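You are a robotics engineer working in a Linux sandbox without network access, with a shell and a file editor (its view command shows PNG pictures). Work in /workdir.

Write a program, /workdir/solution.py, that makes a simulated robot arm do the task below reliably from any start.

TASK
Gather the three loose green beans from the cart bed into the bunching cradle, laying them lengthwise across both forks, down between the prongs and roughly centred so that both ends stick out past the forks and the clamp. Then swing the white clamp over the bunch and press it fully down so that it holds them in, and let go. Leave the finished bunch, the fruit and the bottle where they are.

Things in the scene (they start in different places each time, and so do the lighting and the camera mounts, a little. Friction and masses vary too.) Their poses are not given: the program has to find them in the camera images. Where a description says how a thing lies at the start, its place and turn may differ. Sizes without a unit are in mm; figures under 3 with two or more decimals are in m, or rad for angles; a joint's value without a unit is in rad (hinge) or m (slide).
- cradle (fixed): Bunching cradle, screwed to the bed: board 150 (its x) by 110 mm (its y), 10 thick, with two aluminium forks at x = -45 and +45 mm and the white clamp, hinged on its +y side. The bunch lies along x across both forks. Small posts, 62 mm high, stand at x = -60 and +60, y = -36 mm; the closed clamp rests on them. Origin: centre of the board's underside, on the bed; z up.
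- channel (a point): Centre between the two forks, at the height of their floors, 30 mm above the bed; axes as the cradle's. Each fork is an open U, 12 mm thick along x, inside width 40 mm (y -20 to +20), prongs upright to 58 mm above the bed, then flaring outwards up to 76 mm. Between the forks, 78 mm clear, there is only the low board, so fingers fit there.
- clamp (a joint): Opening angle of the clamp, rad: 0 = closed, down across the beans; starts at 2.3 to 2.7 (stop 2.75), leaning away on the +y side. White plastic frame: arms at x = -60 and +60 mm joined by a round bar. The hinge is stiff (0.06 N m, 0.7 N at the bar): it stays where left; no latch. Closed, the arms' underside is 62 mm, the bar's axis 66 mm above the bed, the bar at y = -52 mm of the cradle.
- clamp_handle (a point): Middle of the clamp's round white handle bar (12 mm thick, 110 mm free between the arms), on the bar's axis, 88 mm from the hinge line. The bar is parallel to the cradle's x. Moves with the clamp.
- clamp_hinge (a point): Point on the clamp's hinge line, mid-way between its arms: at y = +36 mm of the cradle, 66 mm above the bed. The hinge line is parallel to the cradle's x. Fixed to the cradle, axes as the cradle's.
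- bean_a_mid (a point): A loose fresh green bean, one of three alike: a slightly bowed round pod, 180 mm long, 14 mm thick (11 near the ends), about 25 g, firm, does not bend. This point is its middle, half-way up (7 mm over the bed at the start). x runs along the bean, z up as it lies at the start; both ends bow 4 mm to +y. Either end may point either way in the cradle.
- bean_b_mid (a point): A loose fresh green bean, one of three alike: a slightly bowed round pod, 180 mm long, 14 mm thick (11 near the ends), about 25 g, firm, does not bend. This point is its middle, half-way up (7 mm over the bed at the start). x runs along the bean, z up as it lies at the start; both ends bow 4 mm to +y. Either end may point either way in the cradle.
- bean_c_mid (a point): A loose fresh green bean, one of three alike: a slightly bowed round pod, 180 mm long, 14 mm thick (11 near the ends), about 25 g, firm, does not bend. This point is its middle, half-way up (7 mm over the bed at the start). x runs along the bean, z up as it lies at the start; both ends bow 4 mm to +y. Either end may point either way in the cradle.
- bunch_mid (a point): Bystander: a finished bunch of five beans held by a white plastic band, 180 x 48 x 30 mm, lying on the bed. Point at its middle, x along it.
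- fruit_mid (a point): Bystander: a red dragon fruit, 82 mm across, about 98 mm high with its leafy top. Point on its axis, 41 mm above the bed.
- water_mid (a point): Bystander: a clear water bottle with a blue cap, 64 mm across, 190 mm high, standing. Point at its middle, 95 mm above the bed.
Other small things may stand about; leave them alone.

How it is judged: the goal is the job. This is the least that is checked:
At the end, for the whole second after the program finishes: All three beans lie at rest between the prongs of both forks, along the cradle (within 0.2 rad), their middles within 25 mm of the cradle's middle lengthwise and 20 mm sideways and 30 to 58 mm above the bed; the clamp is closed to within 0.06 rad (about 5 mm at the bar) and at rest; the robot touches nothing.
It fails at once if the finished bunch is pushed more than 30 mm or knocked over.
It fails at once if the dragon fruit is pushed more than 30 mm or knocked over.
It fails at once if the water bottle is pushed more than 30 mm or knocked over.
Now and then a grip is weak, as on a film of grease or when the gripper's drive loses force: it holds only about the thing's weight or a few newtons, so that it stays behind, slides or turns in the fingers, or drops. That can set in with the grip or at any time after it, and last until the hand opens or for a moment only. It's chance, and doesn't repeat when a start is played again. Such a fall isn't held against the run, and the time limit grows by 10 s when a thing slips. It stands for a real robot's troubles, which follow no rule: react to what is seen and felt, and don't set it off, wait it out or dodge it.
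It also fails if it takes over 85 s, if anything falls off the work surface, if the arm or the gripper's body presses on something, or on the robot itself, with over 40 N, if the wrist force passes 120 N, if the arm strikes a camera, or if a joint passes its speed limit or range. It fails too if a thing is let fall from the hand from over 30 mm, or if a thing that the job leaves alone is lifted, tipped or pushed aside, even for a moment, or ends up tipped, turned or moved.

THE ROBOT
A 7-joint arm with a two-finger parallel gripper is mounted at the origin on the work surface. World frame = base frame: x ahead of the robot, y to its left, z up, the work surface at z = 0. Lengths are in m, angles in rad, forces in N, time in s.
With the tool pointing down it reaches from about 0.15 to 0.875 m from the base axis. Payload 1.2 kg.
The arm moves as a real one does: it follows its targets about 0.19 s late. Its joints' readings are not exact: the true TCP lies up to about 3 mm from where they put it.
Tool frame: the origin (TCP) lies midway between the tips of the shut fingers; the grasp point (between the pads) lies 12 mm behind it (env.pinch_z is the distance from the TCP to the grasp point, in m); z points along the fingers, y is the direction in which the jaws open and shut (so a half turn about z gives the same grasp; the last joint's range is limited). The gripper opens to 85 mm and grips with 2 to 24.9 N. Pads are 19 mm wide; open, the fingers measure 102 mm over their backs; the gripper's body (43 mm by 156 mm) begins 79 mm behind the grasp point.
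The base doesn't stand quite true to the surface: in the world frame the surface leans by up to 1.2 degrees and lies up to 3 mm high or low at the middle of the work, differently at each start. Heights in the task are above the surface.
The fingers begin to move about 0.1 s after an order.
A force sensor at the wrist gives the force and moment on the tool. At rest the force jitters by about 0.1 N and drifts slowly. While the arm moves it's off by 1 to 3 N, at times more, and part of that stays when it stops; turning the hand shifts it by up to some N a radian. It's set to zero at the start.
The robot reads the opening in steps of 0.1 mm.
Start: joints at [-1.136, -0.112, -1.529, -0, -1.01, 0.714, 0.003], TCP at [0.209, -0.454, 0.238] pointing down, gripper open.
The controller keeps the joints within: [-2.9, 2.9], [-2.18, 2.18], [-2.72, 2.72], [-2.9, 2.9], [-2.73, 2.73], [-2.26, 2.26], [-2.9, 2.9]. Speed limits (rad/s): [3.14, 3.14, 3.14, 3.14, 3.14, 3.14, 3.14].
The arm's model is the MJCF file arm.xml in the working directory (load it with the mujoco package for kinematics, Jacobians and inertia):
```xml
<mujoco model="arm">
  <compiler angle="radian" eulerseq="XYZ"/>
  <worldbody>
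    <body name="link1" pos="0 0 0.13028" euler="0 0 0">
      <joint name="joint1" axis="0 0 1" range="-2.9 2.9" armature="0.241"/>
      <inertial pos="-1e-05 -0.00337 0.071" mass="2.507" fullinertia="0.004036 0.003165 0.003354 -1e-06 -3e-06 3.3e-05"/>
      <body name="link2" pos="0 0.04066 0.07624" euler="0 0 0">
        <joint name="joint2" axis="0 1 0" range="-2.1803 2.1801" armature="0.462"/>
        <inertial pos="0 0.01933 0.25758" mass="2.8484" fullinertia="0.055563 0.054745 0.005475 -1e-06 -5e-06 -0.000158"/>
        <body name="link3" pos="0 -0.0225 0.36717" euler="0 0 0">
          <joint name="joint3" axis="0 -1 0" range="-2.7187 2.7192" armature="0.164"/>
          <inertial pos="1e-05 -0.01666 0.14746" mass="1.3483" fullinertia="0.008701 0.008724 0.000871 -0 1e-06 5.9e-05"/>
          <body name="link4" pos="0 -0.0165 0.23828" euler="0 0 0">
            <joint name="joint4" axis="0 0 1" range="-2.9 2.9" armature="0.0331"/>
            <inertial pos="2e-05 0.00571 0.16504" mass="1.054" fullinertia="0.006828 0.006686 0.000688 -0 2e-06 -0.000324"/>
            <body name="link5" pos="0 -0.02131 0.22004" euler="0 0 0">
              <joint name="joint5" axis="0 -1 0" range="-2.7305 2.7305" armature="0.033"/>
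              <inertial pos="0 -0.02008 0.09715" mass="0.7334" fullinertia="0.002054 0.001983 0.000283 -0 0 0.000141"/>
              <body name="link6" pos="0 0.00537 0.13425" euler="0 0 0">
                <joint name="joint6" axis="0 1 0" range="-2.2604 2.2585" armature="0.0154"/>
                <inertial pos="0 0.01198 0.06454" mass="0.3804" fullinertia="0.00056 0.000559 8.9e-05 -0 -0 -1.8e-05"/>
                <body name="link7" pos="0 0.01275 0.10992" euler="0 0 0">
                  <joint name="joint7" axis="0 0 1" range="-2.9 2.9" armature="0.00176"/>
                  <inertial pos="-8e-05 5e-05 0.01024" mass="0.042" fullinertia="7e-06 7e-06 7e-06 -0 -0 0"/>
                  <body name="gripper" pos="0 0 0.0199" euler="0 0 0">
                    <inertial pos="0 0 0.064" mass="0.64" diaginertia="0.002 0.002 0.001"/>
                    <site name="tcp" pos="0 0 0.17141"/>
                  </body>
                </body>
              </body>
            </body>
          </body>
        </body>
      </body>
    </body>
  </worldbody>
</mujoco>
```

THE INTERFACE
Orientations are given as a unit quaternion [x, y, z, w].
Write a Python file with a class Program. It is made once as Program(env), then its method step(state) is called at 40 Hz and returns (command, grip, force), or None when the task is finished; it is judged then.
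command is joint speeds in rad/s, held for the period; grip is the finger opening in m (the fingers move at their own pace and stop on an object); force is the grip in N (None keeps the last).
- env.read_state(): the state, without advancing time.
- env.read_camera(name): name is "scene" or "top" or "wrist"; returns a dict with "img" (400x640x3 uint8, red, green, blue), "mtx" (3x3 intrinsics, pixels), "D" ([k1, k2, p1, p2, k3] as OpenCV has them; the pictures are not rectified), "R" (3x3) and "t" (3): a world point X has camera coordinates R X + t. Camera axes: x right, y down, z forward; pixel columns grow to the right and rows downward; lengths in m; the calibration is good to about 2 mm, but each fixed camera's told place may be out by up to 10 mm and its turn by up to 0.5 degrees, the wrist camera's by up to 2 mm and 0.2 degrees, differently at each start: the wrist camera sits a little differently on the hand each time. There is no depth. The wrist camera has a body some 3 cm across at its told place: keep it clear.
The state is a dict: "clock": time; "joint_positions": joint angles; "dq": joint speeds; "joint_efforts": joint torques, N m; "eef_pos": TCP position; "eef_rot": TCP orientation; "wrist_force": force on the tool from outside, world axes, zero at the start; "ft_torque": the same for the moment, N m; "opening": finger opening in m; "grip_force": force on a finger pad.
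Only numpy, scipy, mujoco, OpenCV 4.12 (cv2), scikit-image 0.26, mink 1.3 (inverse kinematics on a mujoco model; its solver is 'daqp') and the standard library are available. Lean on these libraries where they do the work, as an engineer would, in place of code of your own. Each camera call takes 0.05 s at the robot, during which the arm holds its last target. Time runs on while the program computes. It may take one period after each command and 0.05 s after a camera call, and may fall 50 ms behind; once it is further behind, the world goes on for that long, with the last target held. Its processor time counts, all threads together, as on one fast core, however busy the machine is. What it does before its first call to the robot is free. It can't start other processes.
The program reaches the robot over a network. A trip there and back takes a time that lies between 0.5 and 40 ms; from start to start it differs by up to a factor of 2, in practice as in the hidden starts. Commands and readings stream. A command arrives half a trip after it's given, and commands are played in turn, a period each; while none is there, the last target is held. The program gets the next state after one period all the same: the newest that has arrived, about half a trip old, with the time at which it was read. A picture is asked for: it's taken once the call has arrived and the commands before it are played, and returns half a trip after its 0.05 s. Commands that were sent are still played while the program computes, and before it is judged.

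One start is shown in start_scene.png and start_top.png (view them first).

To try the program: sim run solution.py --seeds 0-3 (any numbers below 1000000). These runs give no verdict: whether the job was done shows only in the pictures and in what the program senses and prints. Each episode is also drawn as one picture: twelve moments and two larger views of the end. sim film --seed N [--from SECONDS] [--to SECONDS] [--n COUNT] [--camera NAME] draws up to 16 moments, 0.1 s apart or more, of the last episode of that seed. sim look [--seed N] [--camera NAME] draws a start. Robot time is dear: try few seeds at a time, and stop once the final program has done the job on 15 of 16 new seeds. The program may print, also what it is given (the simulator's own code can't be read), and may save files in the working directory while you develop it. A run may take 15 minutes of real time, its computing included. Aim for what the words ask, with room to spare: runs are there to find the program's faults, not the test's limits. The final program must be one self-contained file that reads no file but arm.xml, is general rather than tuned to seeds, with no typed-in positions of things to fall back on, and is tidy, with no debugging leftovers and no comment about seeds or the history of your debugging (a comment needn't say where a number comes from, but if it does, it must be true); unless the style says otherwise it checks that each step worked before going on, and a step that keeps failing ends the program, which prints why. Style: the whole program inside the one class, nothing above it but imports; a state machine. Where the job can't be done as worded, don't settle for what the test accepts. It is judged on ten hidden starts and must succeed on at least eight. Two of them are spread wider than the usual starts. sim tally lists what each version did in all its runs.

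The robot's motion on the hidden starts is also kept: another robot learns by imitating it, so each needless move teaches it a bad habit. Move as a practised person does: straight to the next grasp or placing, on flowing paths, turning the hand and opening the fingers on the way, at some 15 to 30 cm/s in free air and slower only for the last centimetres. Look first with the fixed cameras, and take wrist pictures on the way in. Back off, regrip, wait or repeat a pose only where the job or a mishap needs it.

View /workdir/start_scene.png

View /workdir/start_top.png

```bash
cd /workdir; ls -la; sim --help; cat arm.xml | head -5; nproc; python -V
```

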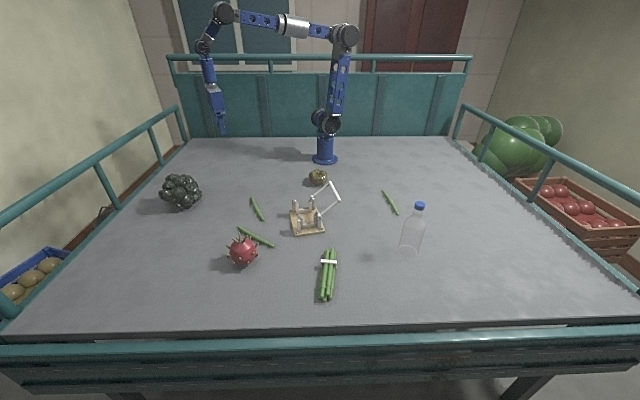

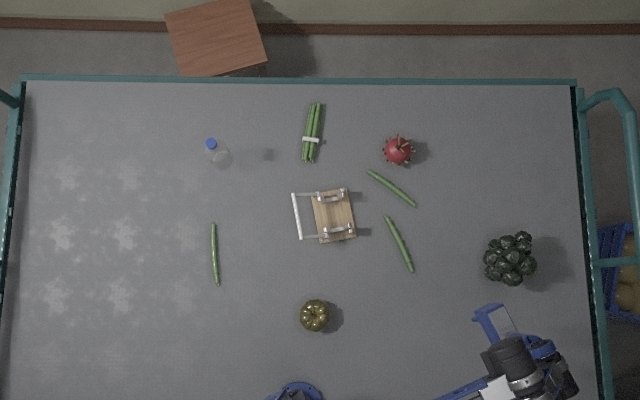

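```text
total 676
drwxr-xr-x  3 agent agent   4096 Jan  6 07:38 .
drwxr-xr-x 23 root  root    4096 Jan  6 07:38 ..
-rw-r--r--  1 agent agent   2393 Jan  1  1970 arm.xml
drwxr-xr-x  2 agent agent   4096 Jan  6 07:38 pics
-rw-r--r--  1 agent agent 347957 Jan  1  1970 start_scene.png
-rw-r--r--  1 agent agent 327609 Jan  1  1970 start_top.png
usage: sim [-h] {run,look,film,tally} ...

positional arguments:
  {run,look,film,tally}

options:
  -h, --help            show this help message and exit
<mujoco model="arm">
  <compiler angle="radian" eulerseq="XYZ"/>
  <worldbody>
    <body name="link1" pos="0 0 0.13028" euler="0 0 0">
      <joint name="joint1" axis="0 0 1" range="-2.9 2.9" armature="0.241"/>
4
Python 3.13.15
```

```bash
cd /workdir; for c in run look film tally; do sim $c --help; done; ls pics; sim look --seed 1; sim look --seed 1 --camera wrist; ls pics
```

```text
usage: sim run [-h] [--seeds SEEDS] [--film] program

positional arguments:
  program

options:
  -h, --help     show this help message and exit
  --seeds SEEDS
  --film
usage: sim look [-h] [--seed SEED] [--camera CAMERA]

options:
  -h, --help       show this help message and exit
  --seed SEED
  --camera CAMERA
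usage: sim film [-h] [--seed SEED] [--from START] [--to STOP] [--n N]
                [--camera CAMERA]

options:
  -h, --help       show this help message and exit
  --seed SEED
  --from START
  --to STOP
  --n N
  --camera CAMERA
usage: sim tally [-h] [program]

positional arguments:
  program

options:
  -h, --help  show this help message and exit
picture: /workdir/pics/look_1.png
picture: /workdir/pics/look_2.png
look_1.png
look_2.png
```

View /workdir/pics/look_1.png

View /workdir/pics/look_2.png

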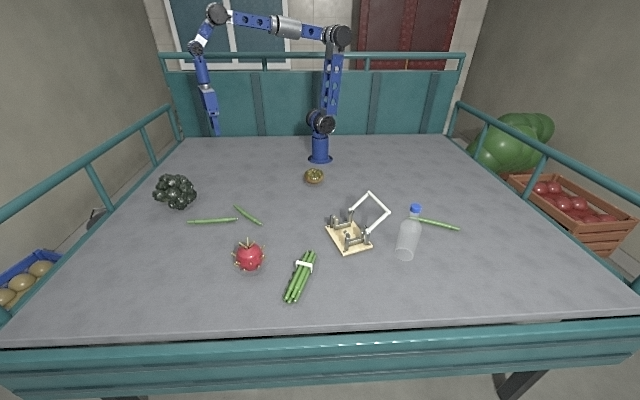

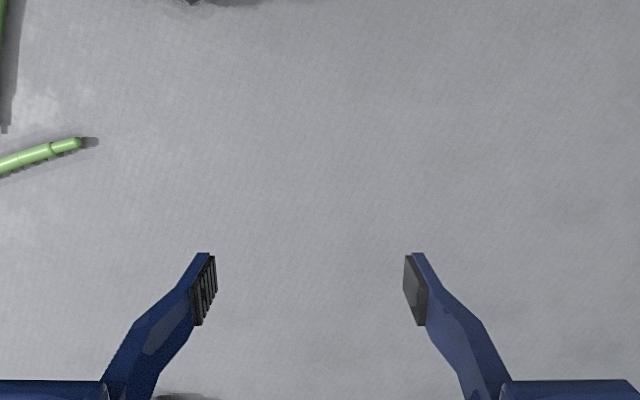

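```bash
cd /workdir; mkdir -p dev data; cat > dev/cap.py <<'E'
import numpy as np, pickle, os, glob, time
class Program:
    def __init__(s, env):
        s.env=env
        print([a for a in dir(env) if not a.startswith('_')], env.pinch_z)
    def step(s, st):
        d={n:s.env.read_camera(n) for n in ('top','scene','wrist')}
        d['st']=st
        import hashlib
        k=len(glob.glob('/workdir/data/cap_*.pkl'))
        fn='/workdir/data/cap_%02d_%d.pkl'%(k,os.getpid())
        pickle.dump(d,open(fn,'wb')); print(fn)
        return None
E
time sim run dev/cap.py --seeds 0-11; ls data pics
```

```text
seed 0: ran (1.56 s)
  peaks (forces smoothed over 0.04 s; joint_speed as a share of its limit): {'wrist_N': 0.08, 'joint_speed': 0.0}
  printed:
    ['PlanningError', 'pinch_z', 'read_camera', 'read_state'] 0.0115
    /workdir/data/cap_03_1026.pkl
seed 1: ran (1.52 s)
  peaks (forces smoothed over 0.04 s; joint_speed as a share of its limit): {'wrist_N': 0.24, 'joint_speed': 0.01}
  printed:
    ['PlanningError', 'pinch_z', 'read_camera', 'read_state'] 0.0115
    /workdir/data/cap_00_1029.pkl
seed 2: ran (1.57 s)
  peaks (forces smoothed over 0.04 s; joint_speed as a share of its limit): {'wrist_N': 0.15, 'joint_speed': 0.01}
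  printed:
    ['PlanningError', 'pinch_z', 'read_camera', 'read_state'] 0.0115
    /workdir/data/cap_01_1030.pkl
seed 3: ran (1.52 s)
  peaks (forces smoothed over 0.04 s; joint_speed as a share of its limit): {'wrist_N': 0.3, 'joint_speed': 0.0}
  printed:
    ['PlanningError', 'pinch_z', 'read_camera', 'read_state'] 0.0115
    /workdir/data/cap_02_1031.pkl
seed 4: ran (1.52 s)
  peaks (forces smoothed over 0.04 s; joint_speed as a share of its limit): {'wrist_N': 0.33, 'joint_speed': 0.01}
  printed:
    ['PlanningError', 'pinch_z', 'read_camera', 'read_state'] 0.0115
    /workdir/data/cap_04_1511.pkl
seed 5: ran (1.54 s)
  peaks (forces smoothed over 0.04 s; joint_speed as a share of its limit): {'wrist_N': 0.15, 'joint_speed': 0.01}
  printed:
    ['PlanningError', 'pinch_z', 'read_camera', 'read_state'] 0.0115
    /workdir/data/cap_05_1514.pkl
seed 6: ran (1.53 s)
  peaks (forces smoothed over 0.04 s; joint_speed as a share of its limit): {'wrist_N': 0.06, 'joint_speed': 0.0}
  printed:
    ['PlanningError', 'pinch_z', 'read_camera', 'read_state'] 0.0115
    /workdir/data/cap_07_1517.pkl
seed 7: ran (1.52 s)
  peaks (forces smoothed over 0.04 s; joint_speed as a share of its limit): {'wrist_N': 0.24, 'joint_speed': 0.01}
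  printed:
    ['PlanningError', 'pinch_z', 'read_camera', 'read_state'] 0.0115
    /workdir/data/cap_06_1520.pkl
seed 8: ran (1.57 s)
  peaks (forces smoothed over 0.04 s; joint_speed as a share of its limit): {'wrist_N': 0.23, 'joint_speed': 0.01}
  printed:
    ['PlanningError', 'pinch_z', 'read_camera', 'read_state'] 0.0115
    /workdir/data/cap_08_1995.pkl
seed 9: ran (1.53 s)
  peaks (forces smoothed over 0.04 s; joint_speed as a share of its limit): {'wrist_N': 0.19, 'joint_speed': 0.0}
  printed:
    ['PlanningError', 'pinch_z', 'read_camera', 'read_state'] 0.0115
    /workdir/data/cap_09_1998.pkl
seed 10: ran (1.53 s)
  peaks (forces smoothed over 0.04 s; joint_speed as a share of its limit): {'wrist_N': 0.12, 'joint_speed': 0.0}
  printed:
    ['PlanningError', 'pinch_z', 'read_camera', 'read_state'] 0.0115
    /workdir/data/cap_10_2001.pkl
seed 11: ran (1.52 s)
  peaks (forces smoothed over 0.04 s; joint_speed as a share of its limit): {'wrist_N': 0.09, 'joint_speed': 0.0}
  printed:
    ['PlanningError', 'pinch_z', 'read_camera', 'read_state'] 0.0115
    /workdir/data/cap_11_2004.pkl
12 run
data:
cap_00_1029.pkl
cap_01_1030.pkl
cap_02_1031.pkl
cap_03_1026.pkl
cap_04_1511.pkl
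cap_05_1514.pkl
cap_06_1520.pkl
cap_07_1517.pkl
cap_08_1995.pkl
cap_09_1998.pkl
cap_10_2001.pkl
cap_11_2004.pkl

pics:
look_1.png
look_2.png

real	0m15.245s
user	0m0.029s
sys	0m0.004s
```

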